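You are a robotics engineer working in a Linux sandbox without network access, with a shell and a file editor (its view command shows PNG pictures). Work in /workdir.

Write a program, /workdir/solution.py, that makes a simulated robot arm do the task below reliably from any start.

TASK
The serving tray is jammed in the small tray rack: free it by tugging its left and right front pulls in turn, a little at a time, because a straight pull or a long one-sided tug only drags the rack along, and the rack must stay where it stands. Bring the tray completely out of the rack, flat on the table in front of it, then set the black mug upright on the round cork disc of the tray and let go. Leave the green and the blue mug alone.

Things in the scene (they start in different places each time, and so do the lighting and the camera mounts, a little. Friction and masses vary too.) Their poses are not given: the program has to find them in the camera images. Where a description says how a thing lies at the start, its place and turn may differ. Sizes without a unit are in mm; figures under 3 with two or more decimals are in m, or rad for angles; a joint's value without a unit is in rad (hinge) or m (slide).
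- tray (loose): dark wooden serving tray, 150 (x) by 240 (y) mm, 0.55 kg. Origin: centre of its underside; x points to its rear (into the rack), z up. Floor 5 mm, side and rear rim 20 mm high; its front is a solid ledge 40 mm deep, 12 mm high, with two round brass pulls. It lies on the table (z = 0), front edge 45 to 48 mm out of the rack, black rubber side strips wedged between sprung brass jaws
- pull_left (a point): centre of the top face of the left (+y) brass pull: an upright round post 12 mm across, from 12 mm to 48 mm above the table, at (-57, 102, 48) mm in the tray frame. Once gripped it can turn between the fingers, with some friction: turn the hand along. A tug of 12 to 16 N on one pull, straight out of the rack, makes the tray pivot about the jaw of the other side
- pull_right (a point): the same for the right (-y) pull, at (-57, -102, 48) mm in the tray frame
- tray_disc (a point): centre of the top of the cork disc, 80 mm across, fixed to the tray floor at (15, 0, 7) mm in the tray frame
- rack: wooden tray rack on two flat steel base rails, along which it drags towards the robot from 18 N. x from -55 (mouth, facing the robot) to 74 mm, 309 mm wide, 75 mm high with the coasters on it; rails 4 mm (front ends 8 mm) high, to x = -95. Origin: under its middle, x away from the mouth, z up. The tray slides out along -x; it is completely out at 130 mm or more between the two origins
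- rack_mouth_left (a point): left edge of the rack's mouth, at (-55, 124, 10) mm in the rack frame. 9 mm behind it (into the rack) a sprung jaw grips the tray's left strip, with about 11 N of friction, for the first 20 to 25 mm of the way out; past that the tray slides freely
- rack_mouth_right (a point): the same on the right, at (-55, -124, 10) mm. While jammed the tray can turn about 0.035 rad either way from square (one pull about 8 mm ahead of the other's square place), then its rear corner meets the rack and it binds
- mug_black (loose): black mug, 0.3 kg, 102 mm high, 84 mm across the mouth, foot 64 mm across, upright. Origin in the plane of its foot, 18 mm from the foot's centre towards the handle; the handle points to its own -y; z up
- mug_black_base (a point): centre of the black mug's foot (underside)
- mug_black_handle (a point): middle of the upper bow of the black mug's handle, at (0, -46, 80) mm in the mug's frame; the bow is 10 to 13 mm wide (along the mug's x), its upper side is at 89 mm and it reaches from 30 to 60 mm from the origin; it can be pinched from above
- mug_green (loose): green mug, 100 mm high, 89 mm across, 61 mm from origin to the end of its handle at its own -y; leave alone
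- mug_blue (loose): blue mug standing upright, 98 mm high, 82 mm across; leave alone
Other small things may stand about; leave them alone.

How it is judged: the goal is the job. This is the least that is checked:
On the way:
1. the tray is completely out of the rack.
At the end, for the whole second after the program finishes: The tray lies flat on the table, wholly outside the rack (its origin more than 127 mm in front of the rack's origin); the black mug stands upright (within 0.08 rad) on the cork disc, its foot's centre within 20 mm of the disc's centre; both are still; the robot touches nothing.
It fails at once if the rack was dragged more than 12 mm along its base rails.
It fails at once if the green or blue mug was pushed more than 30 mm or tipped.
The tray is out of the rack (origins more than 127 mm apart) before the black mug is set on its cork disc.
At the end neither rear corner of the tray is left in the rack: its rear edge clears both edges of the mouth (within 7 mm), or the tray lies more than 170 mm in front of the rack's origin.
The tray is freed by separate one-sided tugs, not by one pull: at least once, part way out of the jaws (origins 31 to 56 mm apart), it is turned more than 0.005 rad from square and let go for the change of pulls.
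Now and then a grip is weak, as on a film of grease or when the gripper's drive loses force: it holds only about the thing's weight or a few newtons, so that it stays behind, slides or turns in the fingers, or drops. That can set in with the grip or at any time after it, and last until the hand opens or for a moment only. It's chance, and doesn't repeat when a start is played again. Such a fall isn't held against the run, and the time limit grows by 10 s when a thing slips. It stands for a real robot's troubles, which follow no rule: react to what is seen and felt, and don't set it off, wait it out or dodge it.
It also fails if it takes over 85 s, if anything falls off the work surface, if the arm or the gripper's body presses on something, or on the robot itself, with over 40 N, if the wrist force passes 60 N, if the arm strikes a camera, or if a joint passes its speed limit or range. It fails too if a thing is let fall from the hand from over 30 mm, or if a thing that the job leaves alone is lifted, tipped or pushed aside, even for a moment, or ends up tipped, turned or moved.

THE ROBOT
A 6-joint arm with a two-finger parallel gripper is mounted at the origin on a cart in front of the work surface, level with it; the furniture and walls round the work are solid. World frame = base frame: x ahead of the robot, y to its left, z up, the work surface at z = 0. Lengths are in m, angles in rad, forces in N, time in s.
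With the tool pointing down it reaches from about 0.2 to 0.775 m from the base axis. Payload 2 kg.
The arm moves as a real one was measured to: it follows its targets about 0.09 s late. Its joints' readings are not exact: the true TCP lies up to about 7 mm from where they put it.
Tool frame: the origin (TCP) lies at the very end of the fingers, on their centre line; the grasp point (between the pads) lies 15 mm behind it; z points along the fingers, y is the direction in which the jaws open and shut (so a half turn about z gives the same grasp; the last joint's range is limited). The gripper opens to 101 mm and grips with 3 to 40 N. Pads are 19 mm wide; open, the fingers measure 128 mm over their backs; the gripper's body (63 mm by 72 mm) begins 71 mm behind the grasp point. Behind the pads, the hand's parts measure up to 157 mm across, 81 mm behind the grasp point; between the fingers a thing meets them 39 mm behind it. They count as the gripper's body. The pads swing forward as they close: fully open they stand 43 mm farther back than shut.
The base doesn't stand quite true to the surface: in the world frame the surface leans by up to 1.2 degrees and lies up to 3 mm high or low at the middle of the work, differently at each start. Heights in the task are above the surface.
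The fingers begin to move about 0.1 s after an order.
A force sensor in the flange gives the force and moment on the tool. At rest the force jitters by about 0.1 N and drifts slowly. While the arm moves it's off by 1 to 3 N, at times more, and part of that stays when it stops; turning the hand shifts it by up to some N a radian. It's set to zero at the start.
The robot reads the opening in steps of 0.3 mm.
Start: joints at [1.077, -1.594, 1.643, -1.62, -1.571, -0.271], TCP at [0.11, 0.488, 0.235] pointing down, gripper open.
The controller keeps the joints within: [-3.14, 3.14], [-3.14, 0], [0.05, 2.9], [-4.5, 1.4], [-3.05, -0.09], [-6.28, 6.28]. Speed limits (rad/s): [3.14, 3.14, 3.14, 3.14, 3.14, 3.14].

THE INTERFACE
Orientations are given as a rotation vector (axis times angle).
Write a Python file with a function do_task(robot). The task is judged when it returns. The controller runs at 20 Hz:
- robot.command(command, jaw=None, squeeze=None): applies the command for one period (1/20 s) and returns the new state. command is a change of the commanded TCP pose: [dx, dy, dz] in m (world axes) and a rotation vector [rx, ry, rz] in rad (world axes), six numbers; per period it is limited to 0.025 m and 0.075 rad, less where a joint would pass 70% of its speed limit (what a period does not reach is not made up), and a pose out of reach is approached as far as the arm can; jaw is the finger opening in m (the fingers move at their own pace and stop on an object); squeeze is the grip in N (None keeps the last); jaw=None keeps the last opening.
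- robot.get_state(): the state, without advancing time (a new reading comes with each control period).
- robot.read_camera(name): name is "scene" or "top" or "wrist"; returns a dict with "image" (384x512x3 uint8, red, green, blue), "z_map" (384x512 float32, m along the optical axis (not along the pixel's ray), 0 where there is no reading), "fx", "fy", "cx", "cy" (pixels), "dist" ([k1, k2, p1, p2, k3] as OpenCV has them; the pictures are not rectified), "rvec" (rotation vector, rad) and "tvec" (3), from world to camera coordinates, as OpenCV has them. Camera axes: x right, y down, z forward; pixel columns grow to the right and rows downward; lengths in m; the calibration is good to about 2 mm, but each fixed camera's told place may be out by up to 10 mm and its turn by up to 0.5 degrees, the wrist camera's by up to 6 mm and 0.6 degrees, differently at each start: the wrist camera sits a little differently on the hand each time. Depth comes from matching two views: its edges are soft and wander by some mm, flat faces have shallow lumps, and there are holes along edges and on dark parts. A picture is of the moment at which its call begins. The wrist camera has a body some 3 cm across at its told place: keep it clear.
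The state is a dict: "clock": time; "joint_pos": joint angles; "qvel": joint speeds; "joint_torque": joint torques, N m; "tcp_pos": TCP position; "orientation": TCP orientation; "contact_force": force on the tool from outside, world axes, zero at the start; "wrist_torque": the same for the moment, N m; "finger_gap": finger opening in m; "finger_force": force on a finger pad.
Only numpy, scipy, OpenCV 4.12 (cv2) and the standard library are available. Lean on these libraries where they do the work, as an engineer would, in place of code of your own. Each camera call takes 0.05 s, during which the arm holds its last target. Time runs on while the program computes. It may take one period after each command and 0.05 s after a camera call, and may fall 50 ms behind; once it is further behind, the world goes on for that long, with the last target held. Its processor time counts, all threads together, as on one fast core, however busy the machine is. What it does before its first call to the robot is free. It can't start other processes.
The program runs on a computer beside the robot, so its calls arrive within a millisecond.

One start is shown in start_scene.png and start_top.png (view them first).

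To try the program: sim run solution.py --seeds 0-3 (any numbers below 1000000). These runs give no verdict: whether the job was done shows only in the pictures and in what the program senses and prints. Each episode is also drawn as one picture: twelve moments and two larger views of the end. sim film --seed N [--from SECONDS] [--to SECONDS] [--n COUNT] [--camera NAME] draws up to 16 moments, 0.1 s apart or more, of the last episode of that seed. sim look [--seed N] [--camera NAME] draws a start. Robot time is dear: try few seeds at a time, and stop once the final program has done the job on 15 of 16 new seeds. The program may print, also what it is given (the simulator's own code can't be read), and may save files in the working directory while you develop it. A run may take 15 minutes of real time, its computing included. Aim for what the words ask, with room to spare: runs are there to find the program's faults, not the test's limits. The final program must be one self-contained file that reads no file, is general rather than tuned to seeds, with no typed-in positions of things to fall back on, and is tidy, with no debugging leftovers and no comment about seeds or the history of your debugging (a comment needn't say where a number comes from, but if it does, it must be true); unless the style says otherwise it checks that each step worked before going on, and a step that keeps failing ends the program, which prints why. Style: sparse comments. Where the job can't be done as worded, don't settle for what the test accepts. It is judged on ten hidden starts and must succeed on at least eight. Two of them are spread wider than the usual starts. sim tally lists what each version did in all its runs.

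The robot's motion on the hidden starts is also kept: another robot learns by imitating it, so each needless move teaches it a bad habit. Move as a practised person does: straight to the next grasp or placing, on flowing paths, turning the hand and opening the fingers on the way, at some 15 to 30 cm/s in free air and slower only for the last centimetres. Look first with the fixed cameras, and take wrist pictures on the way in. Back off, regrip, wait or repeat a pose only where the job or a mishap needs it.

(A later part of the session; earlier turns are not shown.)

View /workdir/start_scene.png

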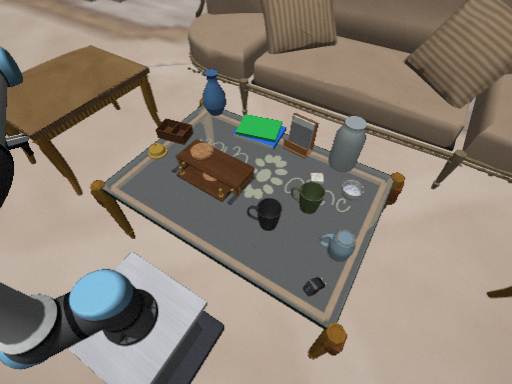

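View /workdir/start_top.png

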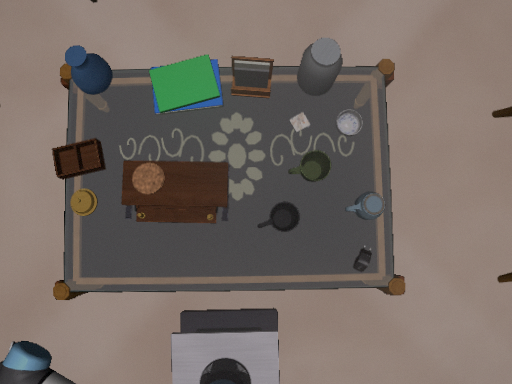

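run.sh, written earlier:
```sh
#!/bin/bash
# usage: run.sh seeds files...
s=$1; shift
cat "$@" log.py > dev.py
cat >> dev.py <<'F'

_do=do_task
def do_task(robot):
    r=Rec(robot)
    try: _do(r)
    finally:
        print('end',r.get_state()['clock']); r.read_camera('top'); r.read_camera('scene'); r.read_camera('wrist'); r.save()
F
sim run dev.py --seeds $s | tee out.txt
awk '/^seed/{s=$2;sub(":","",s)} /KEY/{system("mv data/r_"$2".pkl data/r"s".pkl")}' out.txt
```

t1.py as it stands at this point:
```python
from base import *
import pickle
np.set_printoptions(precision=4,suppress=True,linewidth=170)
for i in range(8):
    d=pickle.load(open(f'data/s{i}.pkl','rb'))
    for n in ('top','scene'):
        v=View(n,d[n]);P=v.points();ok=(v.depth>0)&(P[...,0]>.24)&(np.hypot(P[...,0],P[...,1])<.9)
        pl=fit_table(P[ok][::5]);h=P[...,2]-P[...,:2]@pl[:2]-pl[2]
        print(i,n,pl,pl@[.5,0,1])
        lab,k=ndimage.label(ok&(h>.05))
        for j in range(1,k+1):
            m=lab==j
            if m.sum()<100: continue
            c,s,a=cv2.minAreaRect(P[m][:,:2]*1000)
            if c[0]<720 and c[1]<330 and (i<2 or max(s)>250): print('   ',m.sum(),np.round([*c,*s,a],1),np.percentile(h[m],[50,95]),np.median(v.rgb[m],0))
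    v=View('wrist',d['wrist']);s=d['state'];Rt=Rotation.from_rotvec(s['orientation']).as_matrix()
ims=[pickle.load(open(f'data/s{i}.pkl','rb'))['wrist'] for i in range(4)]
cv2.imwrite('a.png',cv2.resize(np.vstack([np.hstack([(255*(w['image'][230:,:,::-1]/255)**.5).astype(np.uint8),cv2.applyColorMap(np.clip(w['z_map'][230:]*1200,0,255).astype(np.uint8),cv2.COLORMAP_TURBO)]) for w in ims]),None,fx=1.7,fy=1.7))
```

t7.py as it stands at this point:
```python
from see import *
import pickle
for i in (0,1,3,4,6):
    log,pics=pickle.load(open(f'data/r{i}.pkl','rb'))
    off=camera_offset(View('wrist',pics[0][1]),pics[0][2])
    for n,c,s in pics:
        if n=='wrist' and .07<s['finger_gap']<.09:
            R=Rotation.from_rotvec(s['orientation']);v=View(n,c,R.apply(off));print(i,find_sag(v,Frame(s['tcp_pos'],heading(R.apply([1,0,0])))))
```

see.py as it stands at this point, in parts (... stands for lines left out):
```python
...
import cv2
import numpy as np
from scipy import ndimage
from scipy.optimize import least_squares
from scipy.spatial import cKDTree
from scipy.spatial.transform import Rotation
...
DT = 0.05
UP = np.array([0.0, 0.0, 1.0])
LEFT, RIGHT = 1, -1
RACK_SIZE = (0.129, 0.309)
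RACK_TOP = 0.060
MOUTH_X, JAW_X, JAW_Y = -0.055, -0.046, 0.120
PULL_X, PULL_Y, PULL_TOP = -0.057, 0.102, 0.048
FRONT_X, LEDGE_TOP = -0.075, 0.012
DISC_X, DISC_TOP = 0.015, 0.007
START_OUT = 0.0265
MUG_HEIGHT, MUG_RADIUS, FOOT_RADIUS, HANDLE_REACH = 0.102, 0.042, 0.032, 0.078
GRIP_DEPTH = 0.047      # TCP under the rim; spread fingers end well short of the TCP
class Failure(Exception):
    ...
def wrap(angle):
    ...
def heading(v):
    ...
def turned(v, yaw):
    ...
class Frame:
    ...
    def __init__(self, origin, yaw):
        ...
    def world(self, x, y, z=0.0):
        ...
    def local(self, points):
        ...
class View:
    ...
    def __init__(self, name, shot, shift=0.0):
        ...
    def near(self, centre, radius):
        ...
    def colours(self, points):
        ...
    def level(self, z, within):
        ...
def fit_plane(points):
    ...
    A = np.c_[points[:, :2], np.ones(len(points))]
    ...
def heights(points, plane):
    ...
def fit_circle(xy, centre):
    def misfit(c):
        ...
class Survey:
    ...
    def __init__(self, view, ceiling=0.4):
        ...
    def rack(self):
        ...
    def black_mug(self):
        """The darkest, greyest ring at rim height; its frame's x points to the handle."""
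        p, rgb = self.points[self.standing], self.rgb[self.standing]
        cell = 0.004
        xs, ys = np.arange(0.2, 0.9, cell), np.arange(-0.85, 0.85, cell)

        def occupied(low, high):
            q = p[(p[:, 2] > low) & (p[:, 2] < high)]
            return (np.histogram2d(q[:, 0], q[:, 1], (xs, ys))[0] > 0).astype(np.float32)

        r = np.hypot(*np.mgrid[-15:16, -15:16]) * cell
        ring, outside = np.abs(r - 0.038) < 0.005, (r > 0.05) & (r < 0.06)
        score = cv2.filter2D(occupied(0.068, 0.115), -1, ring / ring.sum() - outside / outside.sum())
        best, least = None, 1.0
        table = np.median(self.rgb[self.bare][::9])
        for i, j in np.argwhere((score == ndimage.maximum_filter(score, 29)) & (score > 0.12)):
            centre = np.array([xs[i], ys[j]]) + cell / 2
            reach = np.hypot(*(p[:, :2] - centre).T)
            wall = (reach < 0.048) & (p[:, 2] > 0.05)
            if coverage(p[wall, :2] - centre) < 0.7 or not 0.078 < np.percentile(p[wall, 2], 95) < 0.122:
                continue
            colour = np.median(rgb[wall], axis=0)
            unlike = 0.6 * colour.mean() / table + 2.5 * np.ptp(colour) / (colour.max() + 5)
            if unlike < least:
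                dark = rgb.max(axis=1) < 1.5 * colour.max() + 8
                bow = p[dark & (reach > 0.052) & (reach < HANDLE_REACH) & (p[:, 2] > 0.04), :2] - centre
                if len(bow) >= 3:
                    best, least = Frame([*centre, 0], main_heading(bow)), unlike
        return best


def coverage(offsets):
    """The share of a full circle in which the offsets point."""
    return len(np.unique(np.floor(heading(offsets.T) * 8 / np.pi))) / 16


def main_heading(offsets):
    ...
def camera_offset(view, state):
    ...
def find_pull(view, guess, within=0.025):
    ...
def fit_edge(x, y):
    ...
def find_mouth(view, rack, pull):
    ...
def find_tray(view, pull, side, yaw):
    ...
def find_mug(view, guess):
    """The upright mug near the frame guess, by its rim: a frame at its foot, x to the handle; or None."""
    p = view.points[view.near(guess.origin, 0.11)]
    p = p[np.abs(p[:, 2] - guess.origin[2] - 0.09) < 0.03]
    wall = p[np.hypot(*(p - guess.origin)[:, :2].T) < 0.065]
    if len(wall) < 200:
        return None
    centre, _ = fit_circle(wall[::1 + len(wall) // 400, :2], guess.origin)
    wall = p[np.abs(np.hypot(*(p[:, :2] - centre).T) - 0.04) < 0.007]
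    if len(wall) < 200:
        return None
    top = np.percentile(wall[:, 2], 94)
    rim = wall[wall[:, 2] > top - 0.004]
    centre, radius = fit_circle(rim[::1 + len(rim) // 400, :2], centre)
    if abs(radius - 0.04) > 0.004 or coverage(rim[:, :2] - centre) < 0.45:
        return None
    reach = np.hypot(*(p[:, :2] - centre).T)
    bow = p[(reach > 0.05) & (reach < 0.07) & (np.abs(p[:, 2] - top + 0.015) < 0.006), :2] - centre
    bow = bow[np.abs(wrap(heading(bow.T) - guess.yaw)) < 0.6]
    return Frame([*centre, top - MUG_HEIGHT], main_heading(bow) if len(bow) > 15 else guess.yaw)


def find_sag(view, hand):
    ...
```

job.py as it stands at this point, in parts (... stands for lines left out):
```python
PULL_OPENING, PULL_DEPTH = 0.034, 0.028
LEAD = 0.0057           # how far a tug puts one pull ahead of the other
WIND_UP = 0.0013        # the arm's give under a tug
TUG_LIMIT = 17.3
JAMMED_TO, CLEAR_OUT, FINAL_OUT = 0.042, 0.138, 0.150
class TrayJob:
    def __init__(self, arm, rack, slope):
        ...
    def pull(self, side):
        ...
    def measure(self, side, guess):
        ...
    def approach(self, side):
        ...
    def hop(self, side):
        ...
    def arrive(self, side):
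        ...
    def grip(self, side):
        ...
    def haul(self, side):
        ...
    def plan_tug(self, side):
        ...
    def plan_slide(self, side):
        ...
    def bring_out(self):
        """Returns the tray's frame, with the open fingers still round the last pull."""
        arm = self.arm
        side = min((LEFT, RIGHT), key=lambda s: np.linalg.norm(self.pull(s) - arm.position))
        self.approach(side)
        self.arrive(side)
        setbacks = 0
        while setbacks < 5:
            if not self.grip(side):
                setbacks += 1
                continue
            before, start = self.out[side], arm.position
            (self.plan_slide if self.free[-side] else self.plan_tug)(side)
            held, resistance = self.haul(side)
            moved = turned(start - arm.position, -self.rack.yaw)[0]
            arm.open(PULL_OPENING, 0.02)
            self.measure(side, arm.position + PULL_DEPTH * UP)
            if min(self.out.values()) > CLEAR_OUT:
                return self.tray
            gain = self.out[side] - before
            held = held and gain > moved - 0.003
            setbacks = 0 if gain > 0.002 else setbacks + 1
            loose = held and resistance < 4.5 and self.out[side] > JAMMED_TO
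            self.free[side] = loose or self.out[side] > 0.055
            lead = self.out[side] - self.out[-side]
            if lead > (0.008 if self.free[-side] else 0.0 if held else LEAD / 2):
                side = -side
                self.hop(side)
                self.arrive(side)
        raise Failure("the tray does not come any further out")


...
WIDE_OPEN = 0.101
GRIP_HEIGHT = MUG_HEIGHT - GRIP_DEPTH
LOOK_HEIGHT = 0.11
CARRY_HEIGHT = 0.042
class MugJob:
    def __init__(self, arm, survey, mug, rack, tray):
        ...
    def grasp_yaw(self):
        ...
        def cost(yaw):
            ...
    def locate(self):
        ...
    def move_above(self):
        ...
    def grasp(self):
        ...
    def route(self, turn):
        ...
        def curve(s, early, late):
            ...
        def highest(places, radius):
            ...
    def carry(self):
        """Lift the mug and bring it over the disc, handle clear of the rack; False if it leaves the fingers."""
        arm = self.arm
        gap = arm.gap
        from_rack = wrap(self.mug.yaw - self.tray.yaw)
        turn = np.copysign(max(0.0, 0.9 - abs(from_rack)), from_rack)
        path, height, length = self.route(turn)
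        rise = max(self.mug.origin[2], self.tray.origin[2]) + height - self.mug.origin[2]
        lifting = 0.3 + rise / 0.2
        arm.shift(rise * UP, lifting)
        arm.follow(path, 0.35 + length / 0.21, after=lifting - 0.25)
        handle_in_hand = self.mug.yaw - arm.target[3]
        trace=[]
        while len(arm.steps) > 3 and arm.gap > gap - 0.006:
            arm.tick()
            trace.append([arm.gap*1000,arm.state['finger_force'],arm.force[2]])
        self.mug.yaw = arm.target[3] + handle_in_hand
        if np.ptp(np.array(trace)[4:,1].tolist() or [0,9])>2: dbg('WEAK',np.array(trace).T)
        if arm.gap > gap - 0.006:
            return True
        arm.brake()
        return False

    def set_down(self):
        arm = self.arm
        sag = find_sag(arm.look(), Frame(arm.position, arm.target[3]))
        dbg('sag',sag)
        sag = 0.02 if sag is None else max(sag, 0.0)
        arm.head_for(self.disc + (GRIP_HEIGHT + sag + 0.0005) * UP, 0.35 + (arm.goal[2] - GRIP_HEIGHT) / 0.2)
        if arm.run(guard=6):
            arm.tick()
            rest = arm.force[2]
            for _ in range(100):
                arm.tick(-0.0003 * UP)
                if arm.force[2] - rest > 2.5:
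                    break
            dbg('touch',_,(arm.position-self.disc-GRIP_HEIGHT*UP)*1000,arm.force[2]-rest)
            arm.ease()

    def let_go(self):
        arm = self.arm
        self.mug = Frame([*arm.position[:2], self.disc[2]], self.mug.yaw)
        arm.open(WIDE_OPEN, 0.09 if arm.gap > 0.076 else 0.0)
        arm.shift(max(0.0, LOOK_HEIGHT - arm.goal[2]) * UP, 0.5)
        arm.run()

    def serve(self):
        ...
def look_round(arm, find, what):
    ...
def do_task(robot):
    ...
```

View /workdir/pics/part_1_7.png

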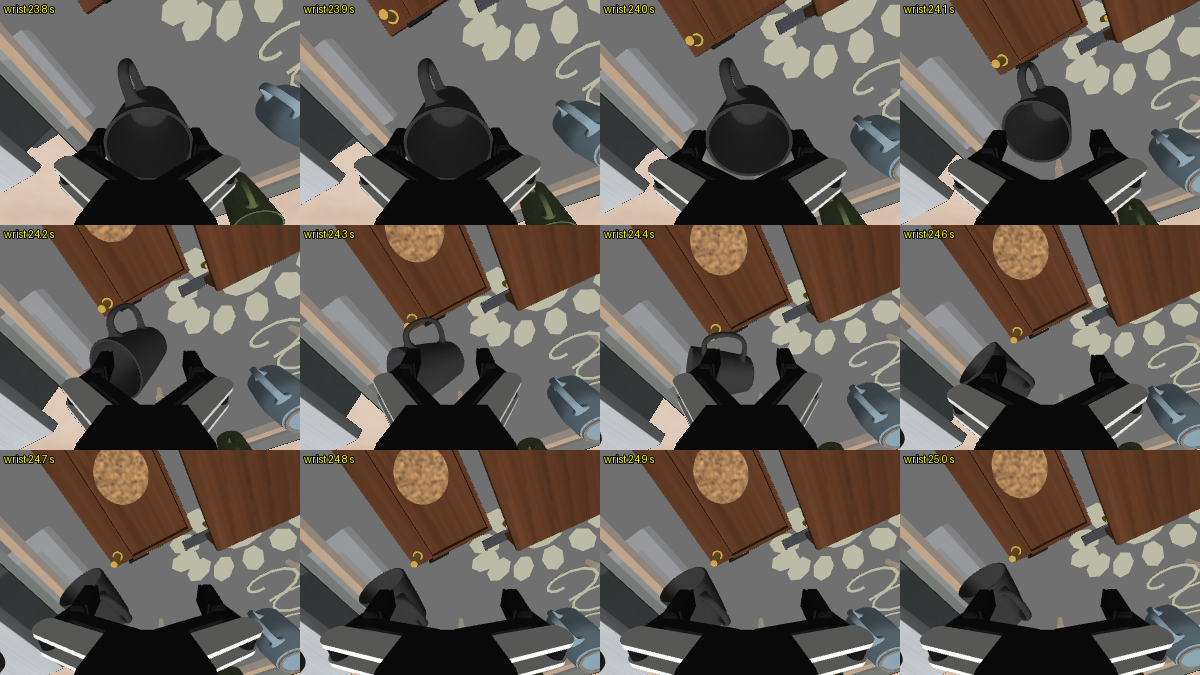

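```bash
cd /workdir; sed 's/^            unlike = /            print("      ",centre*1000,colour,"rel %.2f chroma %.2f score %.2f"%(colour.mean()\/table,np.ptp(colour)\/(colour.max()+5),score[i,j]))\n&/' see.py > see_dbg.py
cat > t8.py <<'E'
from see_dbg import *
import pickle
np.set_printoptions(precision=0,suppress=True)
for i in range(8):
    d=pickle.load(open(f'data/s{i}.pkl','rb'))
    for n in('top','scene'): print(i,n); Survey(View(n,d[n])).black_mug()
    log,pics=pickle.load(open(f'data/r{i}.pkl','rb'))
    for n,c,s in [p for p in pics[2:] if p[0]=='wrist' and p[2]['finger_gap']>.095][:3 if i==5 else 1]: print(i,n); Survey(View(n,c),.125).black_mug()
E
python3 t8.py
```

```text
0 top
       [ 434. -248.] [99. 99. 95.] rel 1.19 chroma 0.04 score 0.54
       [ 438. -248.] [99. 99. 95.] rel 1.19 chroma 0.04 score 0.54
       [ 546. -456.] [27. 26. 26.] rel 0.32 chroma 0.03 score 0.49
       [ 682. -316.] [42. 46. 31.] rel 0.48 chroma 0.29 score 0.54
       [694.  40.] [126.  94.  65.] rel 1.16 chroma 0.47 score 0.95
0 scene
       [ 434. -244.] [113. 122. 119.] rel 1.11 chroma 0.07 score 0.47
       [ 534. -460.] [49. 48. 46.] rel 0.45 chroma 0.06 score 0.71
       [ 670. -316.] [56. 63. 46.] rel 0.52 chroma 0.25 score 0.58
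0 wrist
       [ 542. -456.] [49. 49. 51.] rel 0.40 chroma 0.04 score 0.75
1 top
       [ 414. -368.] [18. 17. 17.] rel 0.22 chroma 0.04 score 0.63
       [ 538. -416.] [29. 32. 20.] rel 0.35 chroma 0.32 score 0.58
       [ 578. -256.] [93. 94. 85.] rel 1.16 chroma 0.09 score 0.52
       [ 582. -256.] [93. 94. 85.] rel 1.16 chroma 0.09 score 0.52
1 scene
       [ 426. -380.] [32. 31. 31.] rel 0.30 chroma 0.03 score 0.67
       [ 550. -428.] [46. 52. 33.] rel 0.41 chroma 0.33 score 0.62
       [ 594. -264.] [103. 116. 115.] rel 1.05 chroma 0.10 score 0.43
       [ 598. -268.] [103. 115. 114.] rel 1.04 chroma 0.10 score 0.43
1 wrist
       [ 418. -380.] [56. 53. 51.] rel 0.37 chroma 0.08 score 0.80
       [ 542. -424.] [76. 78. 56.] rel 0.49 chroma 0.27 score 0.71
       [ 586. -264.] [122. 128. 130.] rel 0.88 chroma 0.06 score 0.36
       [ 586. -260.] [122. 128. 130.] rel 0.88 chroma 0.06 score 0.36
2 top
       [ 462. -272.] [100.  97.  99.] rel 1.22 chroma 0.03 score 0.50
       [ 510. -460.] [42. 46. 29.] rel 0.48 chroma 0.34 score 0.54
       [614.  40.] [135.  98.  67.] rel 1.23 chroma 0.49 score 0.97
       [ 662. -268.] [26. 25. 24.] rel 0.31 chroma 0.06 score 0.58
2 scene
       [ 450. -260.] [103. 114. 117.] rel 1.07 chroma 0.11 score 0.44
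       [ 502. -452.] [46. 53. 36.] rel 0.43 chroma 0.29 score 0.61
       [ 650. -260.] [28. 29. 29.] rel 0.28 chroma 0.03 score 0.66
3 top
       [ 394. -244.] [21. 20. 21.] rel 0.26 chroma 0.04 score 0.50
       [ 562. -404.] [34. 36. 25.] rel 0.40 chroma 0.27 score 0.54
       [ 646. -232.] [98. 97. 93.] rel 1.22 chroma 0.05 score 0.53
       [702. 112.] [125.  90.  64.] rel 1.18 chroma 0.47 score 0.94
3 scene
       [ 394. -232.] [29. 30. 30.] rel 0.30 chroma 0.03 score 0.71
       [ 562. -392.] [43. 51. 33.] rel 0.43 chroma 0.32 score 0.54
       [ 642. -224.] [ 82.  98. 105.] rel 0.96 chroma 0.21 score 0.39
3 wrist
       [ 398. -228.] [51. 50. 51.] rel 0.35 chroma 0.02 score 0.77
       [ 566. -388.] [66. 73. 52.] rel 0.44 chroma 0.27 score 0.47
4 top
       [ 478. -212.] [31. 34. 22.] rel 0.38 chroma 0.31 score 0.62
       [ 518. -400.] [92. 92. 94.] rel 1.21 chroma 0.03 score 0.49
       [ 582. -304.] [22. 21. 21.] rel 0.28 chroma 0.04 score 0.49
       [718. 160.] [111.  82.  57.] rel 1.08 chroma 0.47 score 0.94
4 scene
       [ 478. -216.] [49. 55. 41.] rel 0.46 chroma 0.23 score 0.56
       [ 514. -416.] [107. 113. 111.] rel 1.06 chroma 0.05 score 0.46
       [ 582. -308.] [38. 38. 38.] rel 0.37 chroma 0.00 score 0.69
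4 wrist
       [ 490. -216.] [63. 69. 51.] rel 0.40 chroma 0.24 score 0.42
       [ 526. -416.] [177. 173. 169.] rel 1.13 chroma 0.04 score 0.63
       [ 590. -304.] [55. 54. 55.] rel 0.36 chroma 0.02 score 0.82
5 top
       [ 370. -284.] [16. 15. 15.] rel 0.20 chroma 0.07 score 0.52
       [ 470. -452.] [90. 88. 86.] rel 1.16 chroma 0.04 score 0.53
       [ 522. -264.] [28. 30. 20.] rel 0.34 chroma 0.29 score 0.53
       [594. 180.] [127.  97.  68.] rel 1.28 chroma 0.45 score 0.94
5 scene
       [ 374. -284.] [27. 27. 27.] rel 0.26 chroma 0.00 score 0.70
       [ 474. -456.] [104. 110. 109.] rel 1.06 chroma 0.05 score 0.51
       [ 522. -264.] [43. 49. 30.] rel 0.40 chroma 0.35 score 0.57
5 wrist
       [ 378. -280.] [39. 38. 38.] rel 0.27 chroma 0.02 score 0.83
       [ 526. -256.] [58. 64. 43.] rel 0.38 chroma 0.30 score 0.79
5 wrist
       [ 530. -256.] [58. 64. 43.] rel 0.38 chroma 0.30 score 0.53
5 wrist
       [ 526. -260.] [59. 65. 44.] rel 0.39 chroma 0.30 score 0.58
6 top
       [ 406. -292.] [92. 89. 90.] rel 1.17 chroma 0.03 score 0.49
       [ 410. -292.] [92. 89. 90.] rel 1.17 chroma 0.03 score 0.49
       [ 490. -416.] [42. 43. 34.] rel 0.52 chroma 0.19 score 0.57
       [ 530. -256.] [30. 30. 30.] rel 0.39 chroma 0.01 score 0.56
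       [710.  44.] [110.  84.  57.] rel 1.09 chroma 0.46 score 0.90
6 scene
       [ 422. -284.] [ 98. 101.  96.] rel 1.06 chroma 0.05 score 0.45
       [ 494. -404.] [43. 47. 35.] rel 0.45 chroma 0.23 score 0.55
       [ 534. -244.] [33. 33. 32.] rel 0.35 chroma 0.03 score 0.62
6 wrist
       [ 414. -284.] [155. 158. 157.] rel 1.02 chroma 0.02 score 0.56
       [ 494. -404.] [62. 69. 50.] rel 0.39 chroma 0.26 score 0.40
       [ 534. -248.] [54. 53. 55.] rel 0.35 chroma 0.03 score 0.80
7 top
       [ 350. -336.] [19. 19. 18.] rel 0.25 chroma 0.04 score 0.52
       [ 518. -424.] [28. 31. 21.] rel 0.36 chroma 0.28 score 0.58
       [ 654. -268.] [93. 92. 93.] rel 1.23 chroma 0.02 score 0.49
       [710. 192.] [116.  86.  59.] rel 1.16 chroma 0.47 score 0.96
7 scene
       [ 342. -328.] [36. 36. 35.] rel 0.35 chroma 0.02 score 0.77
       [ 510. -416.] [47. 52. 37.] rel 0.44 chroma 0.26 score 0.61
       [ 646. -272.] [ 90. 106. 110.] rel 1.00 chroma 0.17 score 0.40
7 wrist
       [ 350. -328.] [42. 41. 42.] rel 0.30 chroma 0.02 score 0.79
       [ 518. -408.] [51. 57. 40.] rel 0.36 chroma 0.27 score 0.49
```

```bash
cd /workdir; python3 - <<'E'
s=open('see.py').read()
s=s.replace('''            unlike = 0.6 * colour.mean() / table + 2.5 * np.ptp(colour) / (colour.max() + 5)
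''','''            unlike = unlike_black(colour, table)
''').replace("The darkest, greyest ring","The black ring")
s=s.replace('''def coverage(''','''def unlike_black(colour, table):
    """Under 1 only for a colour that is darker than the table's level and has no green or blue cast."""
    r, g, b = colour / (colour.max() + 5)
    return max(colour.mean() / table / 0.78, (g - (r + b) / 2) / 0.06, (b - r) / 0.18)


def coverage(''')
s=s.replace('''    p = view.points[view.near(guess.origin, 0.11)]
    p = p[np.abs(p[:, 2] - guess.origin[2] - 0.09) < 0.03]
''','''    around = view.near(guess.origin, 0.11)
    p, rgb = view.points[around], view.rgb[around]
    upper = np.abs(p[:, 2] - guess.origin[2] - 0.09) < 0.03
    p, rgb = p[upper], rgb[upper]
''').replace('''    bow = p[(reach > 0.05) & (reach < 0.07)''','''    table = np.percentile(view.rgb[::6, ::6], 70)
    if unlike_black(np.median(rgb[reach < 0.045], axis=0), table) >= 1:
        return None
    bow = p[(reach > 0.05) & (reach < 0.07)''').replace("The upright mug near","The upright black mug near").replace("    table = np.percentile(view.rgb[::6, ::6], 70)","    backdrop = np.percentile(view.rgb[::6, ::6], 70)").replace("axis=0), table) >= 1","axis=0), backdrop) >= 1")
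s=s.replace("def unlike_black(colour, table)","def unlike_black(colour, backdrop)").replace("darker than the table's level","well darker than its backdrop").replace("colour.mean() / table / 0.78","colour.mean() / backdrop / 0.78").replace("is well darker","is clearly darker")
open('see.py','w').write(s)
s=open('job.py').read()
a=s.index("        handle_in_hand ="); b=s.index("    def set_down")
s=s[:a]+'''        handle_in_hand = self.mug.yaw - arm.target[3]
        trace=[]
        while len(arm.steps) > 3:
            arm.tick()
            trace.append([arm.gap*1000,arm.state['finger_force'],arm.force[2]])
            if arm.gap < gap - 0.006:
                print("The mug slipped out of the fingers.")
                dbg(np.array(trace).T.round(1).tolist())
                arm.brake()
                return False
            if arm.state["finger_force"] > 1:
                self.mug = Frame([*arm.position[:2], self.mug.origin[2]], arm.target[3] + handle_in_hand)
        dbg('carry',np.array(trace)[3:].min(0),np.array(trace)[3:].max(0))
        return True

'''+s[b:]
s=s.replace('''        self.mug = Frame([*arm.position[:2], self.disc[2]], self.mug.yaw)
''','').replace('''            arm.ease()

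''','''            arm.ease()
        self.mug = Frame(self.disc, self.mug.yaw)

''')
s=s.replace('''            setbacks = 0 if gain''','''            if not held:
                print("The pull slipped in the fingers.")
            setbacks = 0 if gain''')
open('job.py','w').write(s)
E
./run.sh 8-15 see.py arm.py job.py | grep -v -e 'measure' -e haul -e '^     \[' -e KEY -e drawn -e printed; grep 'out \[1[0-9][0-9]' out.txt
```

```text
seed 8: ran (28.0 s)
  peaks (forces smoothed over 0.04 s; joint_speed as a share of its limit): {'wrist_N': 13.46, 'joint_speed': 0.49}
    locate 20.95 (array([ 4.5, 13.3, -0.6]), array([ 454.5, -326.7,   -0.6]), 0.01127480342803766)
    grasp 0.08291899999999999 20.044191875266506 [-0.   0.2  6.2]
    route [-5. -5.] 0.042 0.48165755402336663 0.47986525435404354 turn 0.0
    carry [82.6 26.2 -4.3] [82.6 26.3 -1.6]
    sag 0.00031673836284871576
    touch 4 [-0.2 -0.1 -0.4] 6.194350998093311
    locate 26.5 (array([ 0.5, -0.8, -1.1]), array([533., 146.,   5.]), -0.0035618703063511337)
    MISS [ 0.5 -0.8 -1.1]
    Done: the tray is out and the black mug stands on its disc.
    end 26.55
seed 9: ran (28.1 s)
  peaks (forces smoothed over 0.04 s; joint_speed as a share of its limit): {'wrist_N': 15.14, 'joint_speed': 0.4}
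    locate 21.0 (array([-4.1,  2.7, -0.6]), array([ 501.9, -373.3,   -0.6]), -0.004790836382898123)
    grasp 0.081787 20.001122243120335 [-1.2  0.1  5.6]
    route [5. 5.] 0.07001852 0.4315904596591728 0.4299844650439766 turn 0.0
    carry [81.2 29.8 -5.8] [81.2 29.8 -2.2]
    sag 0.001283674901289889
    touch 5 [-0.2  0.   0.2] 3.6421144656640916
    locate 26.6 (array([ 0.3, -0.7, -1.5]), array([584.6,  48. ,   2.6]), -0.07479002150825642)
    MISS [ 0.3 -0.7 -1.5]
    Done: the tray is out and the black mug stands on its disc.
    end 26.65
seed 10: ran (30.45 s)
  peaks (forces smoothed over 0.04 s; joint_speed as a share of its limit): {'wrist_N': 13.44, 'joint_speed': 0.49}
    SLIP True 0.009622 33.8956284429878 [[10.6 11.1 -2.5  0.   5.8 34.4]
    The pull slipped in the fingers.
    locate 24.55 (array([ 3.2, -5.8, -0.1]), array([ 417.2, -201.8,   -0.1]), -0.05821576832737274)
    grasp 0.081504 19.13387629949284 [-1.5  1.4  6.3]
    route [-10. -10.] 0.042 0.24134747065809306 0.23782895961489411 turn 0.0
    carry [81.2 25.5 -4.1] [81.2 25.6 -1.8]
    sag -0.0008102247341237607
    touch 5 [-0.1  0.1 -1. ] 6.643722500026469
    locate 28.95 (array([-0.1, -0.1, -1.2]), array([516.7,  14. ,   7.3]), 0.008070508536653254)
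    MISS [-0.1 -0.1 -1.2]
    Done: the tray is out and the black mug stands on its disc.
    end 29.0
seed 11: ran (25.05 s)
  peaks (forces smoothed over 0.04 s; joint_speed as a share of its limit): {'wrist_N': 13.09, 'joint_speed': 0.44}
    locate 17.25 (array([15.1,  7.1, -2.9]), array([ 449.1, -416.9,   -2.9]), 0.008631119793022002)
    grasp 0.081787 19.640184282980044 [-0.8  0.9  6.1]
    route [55. -5.] 0.042 0.6770529676270868 0.5912356558951052 turn 0.0
    carry [81.5 25.6 -3.7] [81.5 25.7 -1. ]
    sag 0.00014112434209777075
    touch 1 [-0.3 -0.   0.2] 3.9579702052494676
    locate 23.55 (array([ 1.3, -1. , -0.8]), array([470.1, 173. ,   0.3]), -0.004503573296968932)
    MISS [ 1.3 -1.  -0.8]
    Done: the tray is out and the black mug stands on its disc.
    end 23.6
seed 12: ran (25.55 s)
  peaks (forces smoothed over 0.04 s; joint_speed as a share of its limit): {'wrist_N': 23.14, 'joint_speed': 0.21}
    locate 19.9 (array([-1.2, -0.8,  0.2]), array([ 512.8, -172.8,    0.2]), -0.067403443811209)
    grasp 0.082636 19.551836338068824 [1.1 2.8 6. ]
    route [0. 0.] 0.042 0.24792096017685286 0.2479209601768528 turn 0.0
    carry [82.6 26.2 -4.1] [82.6 26.2 -1.1]
    sag -0.0006286798295074583
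    touch 0 [ 0.2 -0.4  1.4] 3.626732781832743
    locate 24.05 (array([ 1.4, -0.5,  1.1]), array([517.7,  74.6,   5. ]), 0.01939467899360059)
    MISS [ 1.4 -0.5  1.1]
    Done: the tray is out and the black mug stands on its disc.
    end 24.1
seed 13: ran (30.65 s)
  peaks (forces smoothed over 0.04 s; joint_speed as a share of its limit): {'wrist_N': 14.08, 'joint_speed': 0.29}
    SLIP True 0.009622 34.099219953641295 [[  1.    4.6   1.6  -0.2 -16.5  34.4]
    The pull slipped in the fingers.
    locate 24.1 (array([-8.7, -0.5, -3.3]), array([ 581.3, -348.5,   -3.3]), 0.019537131132939756)
    grasp 0.08207 22.12160248040913 [7.7 1.1 5.9]
    route [0. 0.] 0.042 0.37155724212288344 0.37155724212288355 turn 0.0
    carry [81.8 25.7 -3.8] [81.8 25.7 -1.5]
    sag 0.0007374178815403157
    touch 5 [-0.2  0.  -0.3] 4.080315309411905
    locate 29.15 (array([ 0.3, -1.1, -1.2]), array([569.1,  21.7,   5.8]), 0.02963700376483347)
    MISS [ 0.3 -1.1 -1.2]
    Done: the tray is out and the black mug stands on its disc.
    end 29.2
seed 14: ran (27.4 s)
  peaks (forces smoothed over 0.04 s; joint_speed as a share of its limit): {'wrist_N': 15.42, 'joint_speed': 0.36}
    SLIP True 0.009622 33.82759189233184 [[ 0.9  5.1  2.  -0.  -2.2 34.4]
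    The pull slipped in the fingers.
    locate 21.25 (array([ 1.4, -4.2, -1.2]), array([ 375.4, -360.2,   -1.2]), -0.05135829462087527)
    grasp 0.083485 19.053034309254144 [-1.1  1.5  7.1]
    route [ -5. -10.] 0.042 0.347080251695318 0.3440156128613876 turn 0.0
    carry [83.2 26.7 -4.7] [83.2 26.8 -2.4]
    sag -0.00016136306722813184
    touch 0 [-0.1  0.   0.8] 16.702705870275704
    locate 25.9 (array([-0.9, -1. ,  0.5]), array([444.5, -24.4,   4.3]), 0.013066551504938406)
    MISS [-0.9 -1.   0.5]
    Done: the tray is out and the black mug stands on its disc.
    end 25.95
seed 15: ran (23.4 s)
  peaks (forces smoothed over 0.04 s; joint_speed as a share of its limit): {'wrist_N': 13.45, 'joint_speed': 0.21}
    locate 16.9 (array([ 1.7, -0.2, -8.1]), array([ 391.7, -348.2,   -8.1]), -0.02439896672013475)
    grasp 0.082636 19.476727672306424 [-1.8 -5.1  7.3]
    route [0. 0.] 0.042 0.4202499522164439 0.42024995221644385 turn 0.0
    carry [82.4 26.1 -3.9] [82.4 26.1 -0.9]
    sag 0.0006165196438131164
    touch 0 [-0.1 -0.3  1.4] 4.718558004852368
    locate 21.9 (array([ 1.4, -0.8,  1.1]), array([518.7,  52.1,   5.6]), -0.0054912612414490525)
    MISS [ 1.4 -0.8  1.1]
    Done: the tray is out and the black mug stands on its disc.
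    end 21.95
8 run
    measure 18.25 1 err [ 0.1 -0.2 -0.2] out [150.  145.4] yaw 0.092 0.115 drag -0.0
    measure 18.55 1 err [ 0.1 -0.   0.1] out [149.9 143.8] yaw 0.096 0.125 drag 0.9
    measure 23.2 -1 err [ 0.1 -0.1 -0.2] out [144.8 149.9] yaw -0.076 -0.101 drag 0.5
    measure 14.85 -1 err [-0.5  0.1 -0.1] out [144.1 150.5] yaw -0.108 -0.139 drag 0.5
    measure 18.15 1 err [ 0.2  0.1 -0.1] out [149.8 144.1] yaw -0.076 -0.048 drag -0.1
    measure 19.5 1 err [ 0.9 -0.3  0.5] out [149.1 127.3] yaw -0.049 0.058 drag 0.4
    measure 21.1 -1 err [-3.2 -0.1  0.7] out [149.7 130.4] yaw -0.049 0.046 drag -1.5
    measure 22.65 -1 err [ 0.1 -0.2 -0. ] out [147.6 149.9] yaw -0.049 -0.060 drag -1.5
    measure 19.2 1 err [0.3 0.  0.1] out [149.7 142.2] yaw 0.117 0.153 drag 0.6
    measure 15.35 -1 err [-0.3 -0.2 -0.1] out [143.  150.3] yaw -0.107 -0.142 drag 0.5
```

```bash
cd /workdir; awk '/^seed 1[0-3]:/{p=1} /locate/{p=0} p' out.txt | cut -c1-150; python3 - <<'E'
import pickle,numpy as np
np.set_printoptions(precision=1,suppress=True)
log,_=pickle.load(open('/workdir/data/r12.pkl','rb'))
for l in log:
    if 22.8<l['clock']<23.6: print(l['clock'],l['tcp_pos']*1000,l['contact_force'],round(l['finger_gap']*1000,1))
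E
sim tally | tail -2
```

```bash
cd /workdir; cat > paths.py <<'E'
import pickle,sys,cv2,numpy as np
T=[];S=[]
for a in sys.argv[1:]:
    log,pics=pickle.load(open(f'data/r{a}.pkl','rb'));c=pics[1][1]
    K=np.array([[c['fx'],0,c['cx']],[0,c['fy'],c['cy']],[0,0,1]]);P=np.array([l['tcp_pos'] for l in log])
    uv=cv2.projectPoints(P,c['rvec'],c['tvec'],K,c['dist'])[0][:,0]*1.6
    im=cv2.resize(c['image'][...,::-1],None,fx=1.6,fy=1.6)
    for u,l in zip(uv,log): cv2.circle(im,tuple(map(int,u)),1,(0,0,255) if l['finger_force']>1 else (0,255,255),-1)
    T.append(im[150:500,160:660])
    t=np.array([l['clock'] for l in log]);v=np.linalg.norm(np.diff(P,axis=0),axis=1)/np.diff(t)
    g=np.full((200,2000,3),255,np.uint8);g[80]=g[140]=200
    cv2.polylines(g,[np.c_[t[1:]*68,200-v*400].astype(np.int32)],False,(0,0,0));cv2.polylines(g,[np.c_[t*68,200-P[:,2]*800].astype(np.int32)],False,(255,0,0));S.append(g)
cv2.imwrite('a.png',np.vstack([np.hstack(T[:4]),np.hstack(T[4:8]),S[0],S[3]]))
E
python3 paths.py 8 9 10 11 12 13 14 15
```

View /workdir/a.png

```text
seed 10: ran (30.45 s)
  peaks (forces smoothed over 0.04 s; joint_speed as a share of its limit): {'wrist_N': 13.44, 'joint_speed': 0.49}
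  printed:
    measure 2.75 1 err [-3.6  0.3  0.1] out [26.7 26.5] yaw -0.076 -0.067 drag -0.0
    measure 3.5 1 err [-0.2 -1.   0.6] out [27.8 26.5] yaw -0.081 -0.069 drag -0.4
      haul [-2.4 -2.3 -0.5  2.6  7.1 12.3 11.  11.4 11.4 12.2 11.9 12.1 12.2]
    measure 4.8 1 err [ 1.8 -0.3  0.5] out [31.9 26.5] yaw -0.079 -0.051 drag -0.4
    measure 6.4 -1 err [-1.9  0.4 -1.5] out [31.9 25.9] yaw -0.076 -0.045 drag -0.0
    SLIP True 0.009622 33.8956284429878 [[10.6 11.1 -2.5  0.   5.8 34.4]
     [11.5 10.1 -1.9  0.7  4.6 34.3]
     [12.2  6.3 -1.2  2.9  4.9 34.1]]
    measure 7.95 -1 err [13.5 -2.4  0.1] out [31.9 26.2] yaw -0.076 -0.050 drag 0.2
    The pull slipped in the fingers.
      haul [-3.6 -3.3 -1.   2.1  6.5  8.5  9.1 10.1 10.6 11.5 11.6 11.9 12.4 12.5 12.7 13.1 13.2 12.9]
    measure 9.7 -1 err [2.1 0.2 0.6] out [31.9 37.9] yaw -0.075 -0.103 drag 0.1
    measure 11.3 1 err [ 2.1 -0.5 -0.2] out [32.9 37.9] yaw -0.081 -0.103 drag 0.1
      haul [-3.4 -2.8 -1.   2.   7.5 10.1 10.2 10.6 10.7 10.9 10.8 11.1 11.8 11.  11.3 10.8 11.3]
    measure 12.8 1 err [ 1.9 -0.1  1. ] out [44.  37.9] yaw -0.082 -0.054 drag 0.1
    measure 14.4 -1 err [-2.1  0.5 -0.1] out [44.  38.8] yaw -0.074 -0.052 drag 0.5
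      haul [-1.6 -1.2 -0.2  3.5  8.5 10.9 11.  10.9 10.5 11.  11.1  8.8  3.7  3.9  4.   4.1  4.8]
    measure 15.9 -1 err [ 0.5 -0.7  0.1] out [44. 51.] yaw -0.076 -0.108 drag 0.6
    measure 17.5 1 err [ 2.3 -0.3 -0.4] out [45.1 51. ] yaw -0.078 -0.108 drag -0.0
      haul [-2.2 -1.9  0.2  3.   6.8  6.8 -3.   0.7  1.3  1.2  0.7  1.1  0.7  0.8  0.9  1.4  1.2  1.2]
    measure 19.05 1 err [ 0.3 -0.1 -0. ] out [58.4 51. ] yaw -0.077 -0.042 drag 0.3
    measure 20.65 -1 err [-1.9  0.5 -0.2] out [58.2 51.2] yaw -0.076 -0.042 drag 0.5
      haul [[  0.    0.2   2.1   5.3  10.4  19.   29.9  42.9  57.3  71.5  83.9  93.   97.9]
     [ -1.3   1.1   1.2   1.5   2.3   3.    2.2   1.8   1.4   1.6   0.8   1.3   0.7]
     [ -0.1  -0.9  -0.    0.2   1.9   2.    1.6   0.9   1.4   1.    0.9   0.1   0.3]
     [  5.2   2.1   0.9   0.8  -1.3  -0.4  -0.5  -0.3   0.3  -0.8  -0.7  -0.5   0.4]
     [  3.1   5.2  -1.   -3.1  -2.    3.2   3.3   4.4   2.3   5.3 -11.4  -9.8 -11.7]
     [ 34.   34.2  34.3  34.3  34.4  34.4  34.4  34.4  34.4  34.4  34.4  34.4  34.4]]
    measure 23.2 -1 err [ 0.1 -0.1 -0.2] out [144.8 149.9] yaw -0.076 -0.101 drag 0.5
seed 11: ran (25.05 s)
  peaks (forces smoothed over 0.04 s; joint_speed as a share of its limit): {'wrist_N': 13.09, 'joint_speed': 0.44}
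  printed:
    measure 2.2 1 err [10.3  4.3 -6.8] out [22.8 26.5] yaw -0.109 -0.130 drag -0.0
    measure 2.95 1 err [-0.7  0.5  0.3] out [25.1 26.5] yaw -0.113 -0.125 drag -1.1
      haul [-1.9 -1.5  0.3  3.   7.8 11.2 10.9 12.1 12.7 13.  12.5 12.8 13.8 12.8 12.9]
    measure 4.35 1 err [ 1.6 -0.1  0.6] out [32.4 26.5] yaw -0.113 -0.091 drag -1.1
    measure 5.95 -1 err [-2.1  0.5  0.9] out [32.4 27.8] yaw -0.112 -0.090 drag -0.0
      haul [-2.4 -2.3 -0.2  3.1  8.5  9.8 10.5 10.6 11.3 11.7 12.8 12.7 12.4 12.3 12.3 12.6 12.1]
    measure 7.45 -1 err [1.4 0.  1. ] out [32.4 38.9] yaw -0.109 -0.138 drag 0.2
    measure 9.05 1 err [ 2.8 -0.9 -0. ] out [32.8 38.9] yaw -0.117 -0.138 drag -0.5
      haul [-2.7 -2.8 -1.6  1.4  5.4  9.6  9.3  9.4  9.2  9.6 10.2 10.7 11.  11.2 11.4 11.5 -0.2  2.7]
    measure 10.6 1 err [ 0.2  0.7 -0.1] out [46.7 38.9] yaw -0.117 -0.081 drag -0.3
    measure 12.2 -1 err [-1.4  0.6 -0.3] out [45.4 39.7] yaw -0.108 -0.080 drag 0.5
      haul [[  0.    0.1   1.4   4.5  10.6  19.1  30.   43.2  58.1  73.4  87.5  98.9 106.8 110. ]
     [ -1.8   2.3   8.4   8.9   0.3   1.7   0.9   1.1   1.2   1.5   0.4   0.6   0.7   1.3]
     [ -0.2  -0.8   1.2   1.8   0.2   0.6   0.4   0.9   1.2   1.3   0.6   0.1  -0.   -0.1]
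     [  4.3   0.7  -4.   -2.1  -2.6  -3.2  -2.9  -3.2  -3.2  -2.8  -2.9  -3.2  -2.3  -1.5]
     [  1.3   7.7   7.5   3.1  -9.3 -12.4  -5.2  -1.6  -0.8   1.5  -4.4 -12.6 -12.4  -6.4]
     [ 34.   34.2  34.7  34.7  34.8  34.8  34.8  34.8  34.8  34.8  34.8  34.8  34.8  35. ]]
    measure 14.85 -1 err [-0.5  0.1 -0.1] out [144.1 150.5] yaw -0.108 -0.139 drag 0.5
seed 12: ran (25.55 s)
  peaks (forces smoothed over 0.04 s; joint_speed as a share of its limit): {'wrist_N': 23.14, 'joint_speed': 0.21}
  printed:
    measure 2.55 1 err [-1.   1.1 -2.5] out [24.6 26.5] yaw -0.073 -0.083 drag -0.0
    measure 3.3 1 err [-0.  -0.9  0.8] out [25.6 26.5] yaw -0.076 -0.090 drag -0.8
      haul [-2.2 -1.8 -0.1  3.   7.3 12.4 11.3 11.8 11.9 12.6 13.3 13.7 13.8 14.1 13.3]
    measure 4.7 1 err [ 2.  -0.1  0.5] out [31.9 26.5] yaw -0.076 -0.058 drag -0.7
    measure 6.3 -1 err [-1.3  0.4  1.5] out [31.9 28.5] yaw -0.076 -0.058 drag -0.0
      haul [-1.7 -1.2  0.6  4.  10.3 11.8 12.2 11.8 11.8 12.1 12.5 12.1 13.  13.4 13.3 12.9]
    measure 7.75 -1 err [ 2.3 -0.1  1.1] out [31.9 37.2] yaw -0.070 -0.098 drag 0.7
    measure 9.35 1 err [ 1.1 -0.4  0.2] out [32.5 37.2] yaw -0.079 -0.098 drag -0.2
      haul [-2.4 -2.1 -1.   1.6  6.9 11.2 10.9 11.2 11.8 12.1 12.9 11.8 12.2 12.  12.  12.  12.6]
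    measure 10.85 1 err [ 2.3 -0.1  1.4] out [42.6 37.2] yaw -0.076 -0.051 drag -0.3
    measure 12.45 -1 err [-1.7  0.6 -0.1] out [42.6 38.3] yaw -0.073 -0.049 drag 0.5
      haul [-1.6 -1.2 -0.   2.9  7.2 11.3 11.8 11.8 11.5 12.3 12.4 11.9 -4.4  2.1  4.   3.7  3.6]
    measure 13.95 -1 err [ 0.3 -0.5 -0.5] out [42.6 49.7] yaw -0.074 -0.102 drag 0.8
    measure 15.55 1 err [ 1.5 -0.4 -0.5] out [43.9 49.2] yaw -0.076 -0.102 drag -0.1
      haul [[  0.    0.1   1.4   5.6  10.6  19.3  30.3  43.6  58.6  73.5  86.9  97.4 103.9]
     [ -0.4   2.8   8.6   0.3   1.2   1.5   1.9   2.2   1.2   1.9   1.3   0.8   1.1]
     [ -0.1   0.    0.2   2.2  -0.5   0.7  -0.4  -1.6   0.3   0.9  -0.1   0.2   0.4]
     [  0.2  -1.1  -2.4  -3.   -2.8  -2.4  -2.   -1.7  -2.6  -1.3  -0.8  -0.1  -0.1]
     [  4.8   1.6   0.7  11.2  16.7  22.4  13.4  11.7  12.7  13.8  12.5  16.6  16.4]
     [ 34.4  34.5  34.7  34.8  34.8  34.8  34.8  34.8  34.9  35.   35.1  35.1  35.1]]
    measure 18.15 1 err [ 0.2  0.1 -0.1] out [149.8 144.1] yaw -0.076 -0.048 drag -0.1
seed 13: ran (30.65 s)
  peaks (forces smoothed over 0.04 s; joint_speed as a share of its limit): {'wrist_N': 14.08, 'joint_speed': 0.29}
  printed:
    measure 2.9 1 err [-13.9   0.7  -1.2] out [25.6 26.5] yaw -0.050 -0.062 drag -0.0
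    measure 3.65 1 err [-0.6 -0.2  0.3] out [26.1 26.5] yaw -0.048 -0.059 drag -0.2
      haul [-1.9 -1.7 -0.   3.7  8.8 11.5 12.6 11.9 12.3 12.5 12.7 12.6 12.7 12.7]
    measure 5.0 1 err [ 1.9 -0.4  0.5] out [32.1 26.5] yaw -0.049 -0.034 drag -0.1
    measure 6.6 -1 err [-2.5  0.3 -1.2] out [32.1 29.6] yaw -0.048 -0.034 drag -0.0
      haul [-1.7 -1.2  0.9  3.7  8.4 11.8 12.4 13.  13.2 14.  14.3 13.9 14.3 14.5 14.7 14.6]
    measure 8.05 -1 err [ 2.  -0.2  0.9] out [32.1 37.6] yaw -0.045 -0.070 drag 0.5
    measure 9.65 1 err [ 2.4 -0.3  0. ] out [32.7 37.6] yaw -0.051 -0.073 drag 0.4
    SLIP True 0.009622 34.099219953641295 [[  1.    4.6   1.6  -0.2 -16.5  34.4]
     [  1.9   5.    1.8   0.3 -14.4  34.3]
     [  2.9   5.6   2.8   0.2 -14.9  34.3]]
    measure 10.65 1 err [ 5.7  0.3 -0.2] out [32.7 37.6] yaw -0.051 -0.071 drag 0.4
    The pull slipped in the fingers.
      haul [-2.8 -2.5 -1.2  2.1  7.3  9.9 10.1  9.9 10.6 10.9 11.  11.2 11.4 11.3 12.  12.  12.9]
    measure 12.2 1 err [ 1.9 -0.1  0.9] out [43.3 37.6] yaw -0.050 -0.020 drag 0.5
    measure 13.8 -1 err [-2.8  0.4 -0.2] out [43.3 38.7] yaw -0.044 -0.020 drag 0.6
      haul [-0.8 -0.9  0.4  3.6  8.6 11.7 12.6 12.6 12.4 12.4 12.  12.8  0.7  2.8  3.4  3.8  3.8]
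    measure 15.3 -1 err [ 0.3 -1.   0.3] out [43.3 50.5] yaw -0.048 -0.074 drag 0.6
    measure 16.9 1 err [ 2.5 -0.4 -0.4] out [44.8 49.9] yaw -0.049 -0.074 drag 0.4
      haul [[  0.    0.2   1.5   5.2  10.2  18.7  29.6  42.7  57.4  72.1  85.5  95.9 102.5]
     [  0.4   2.6   7.    1.6   1.5   3.5   2.6   2.4   3.1   3.5   3.2   3.5   2.8]
     [  1.4   1.2   0.3  -0.8  -1.2  -1.9  -2.6  -1.2  -1.7  -1.9  -0.9  -1.4  -0.4]
     [ -1.3  -2.8  -3.8  -1.6  -0.7   0.   -0.    1.    1.7   2.6   3.9   2.7   1.9]
     [-14.1 -18.2 -10.1  -4.8  -2.3  -5.2 -10.3 -14.8 -15.9  -6.9  -4.2  -2.9   2.1]
     [ 34.4  34.5  34.8  35.3  35.4  35.4  35.5  35.6  35.7  35.8  35.9  35.9  35.8]]
    measure 19.5 1 err [ 0.9 -0.3  0.5] out [149.1 127.3] yaw -0.049 0.058 drag 0.4
    measure 21.1 -1 err [-3.2 -0.1  0.7] out [149.7 130.4] yaw -0.049 0.046 drag -1.5
      haul [-0.4  0.3  2.2  1.5  1.4  2.1  1.6  1.7  1.5  2.4  2.4  2.8  3.2  2.7  2.6  2.3  2.2  2.8]
    measure 22.65 -1 err [ 0.1 -0.2 -0. ] out [147.6 149.9] yaw -0.049 -0.060 drag -1.5
22.85 [516.3  74.4  92.3] [ 2.9  3.  -1.8] 82.6
22.9 [516.3  74.9  88.5] [ 2.8  2.1 -2.7] 82.6
22.95 [516.3  75.   83.8] [ 3.   2.6 -2.6] 82.6
23.0 [516.2  75.1  78.7] [ 3.7  2.1 -2.4] 82.6
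23.05 [516.2  75.1  73.5] [ 2.5  1.8 -2.8] 82.6
23.1 [516.1  75.1  68.6] [ 2.1  2.8 -3. ] 82.6
23.15 [516.   75.1  64.5] [ 2.6  2.4 -2.9] 82.6
23.2 [516.   75.1  61.6] [ 2.6  2.4 -3.6] 82.6
23.25 [516.3  74.8  60.3] [-2.3 -0.  19.4] 82.6
23.3 [516.6  74.6  60.3] [-5.4  0.3 23. ] 82.6
23.35 [516.6  74.6  60.3] [-5.7  0.4 21.7] 82.6
23.4 [516.4  74.7  60.5] [-0.7  0.7  7. ] 82.6
23.45 [516.4  74.8  60.6] [0.9 0.8 4.9] 82.6
23.5 [516.4  75.   60.4] [2.7 2.  0.1] 87.4
23.55 [516.4  75.   60.4] [ 2.9  2.1 -0.1] 92.3
version 9, dev.py: 8 runs, on seeds 8-15; peak wrist force 23 N, highest fall 0 mm, largest shift of a thing to be left alone 0 mm
The program as it stands hasn't run.
```

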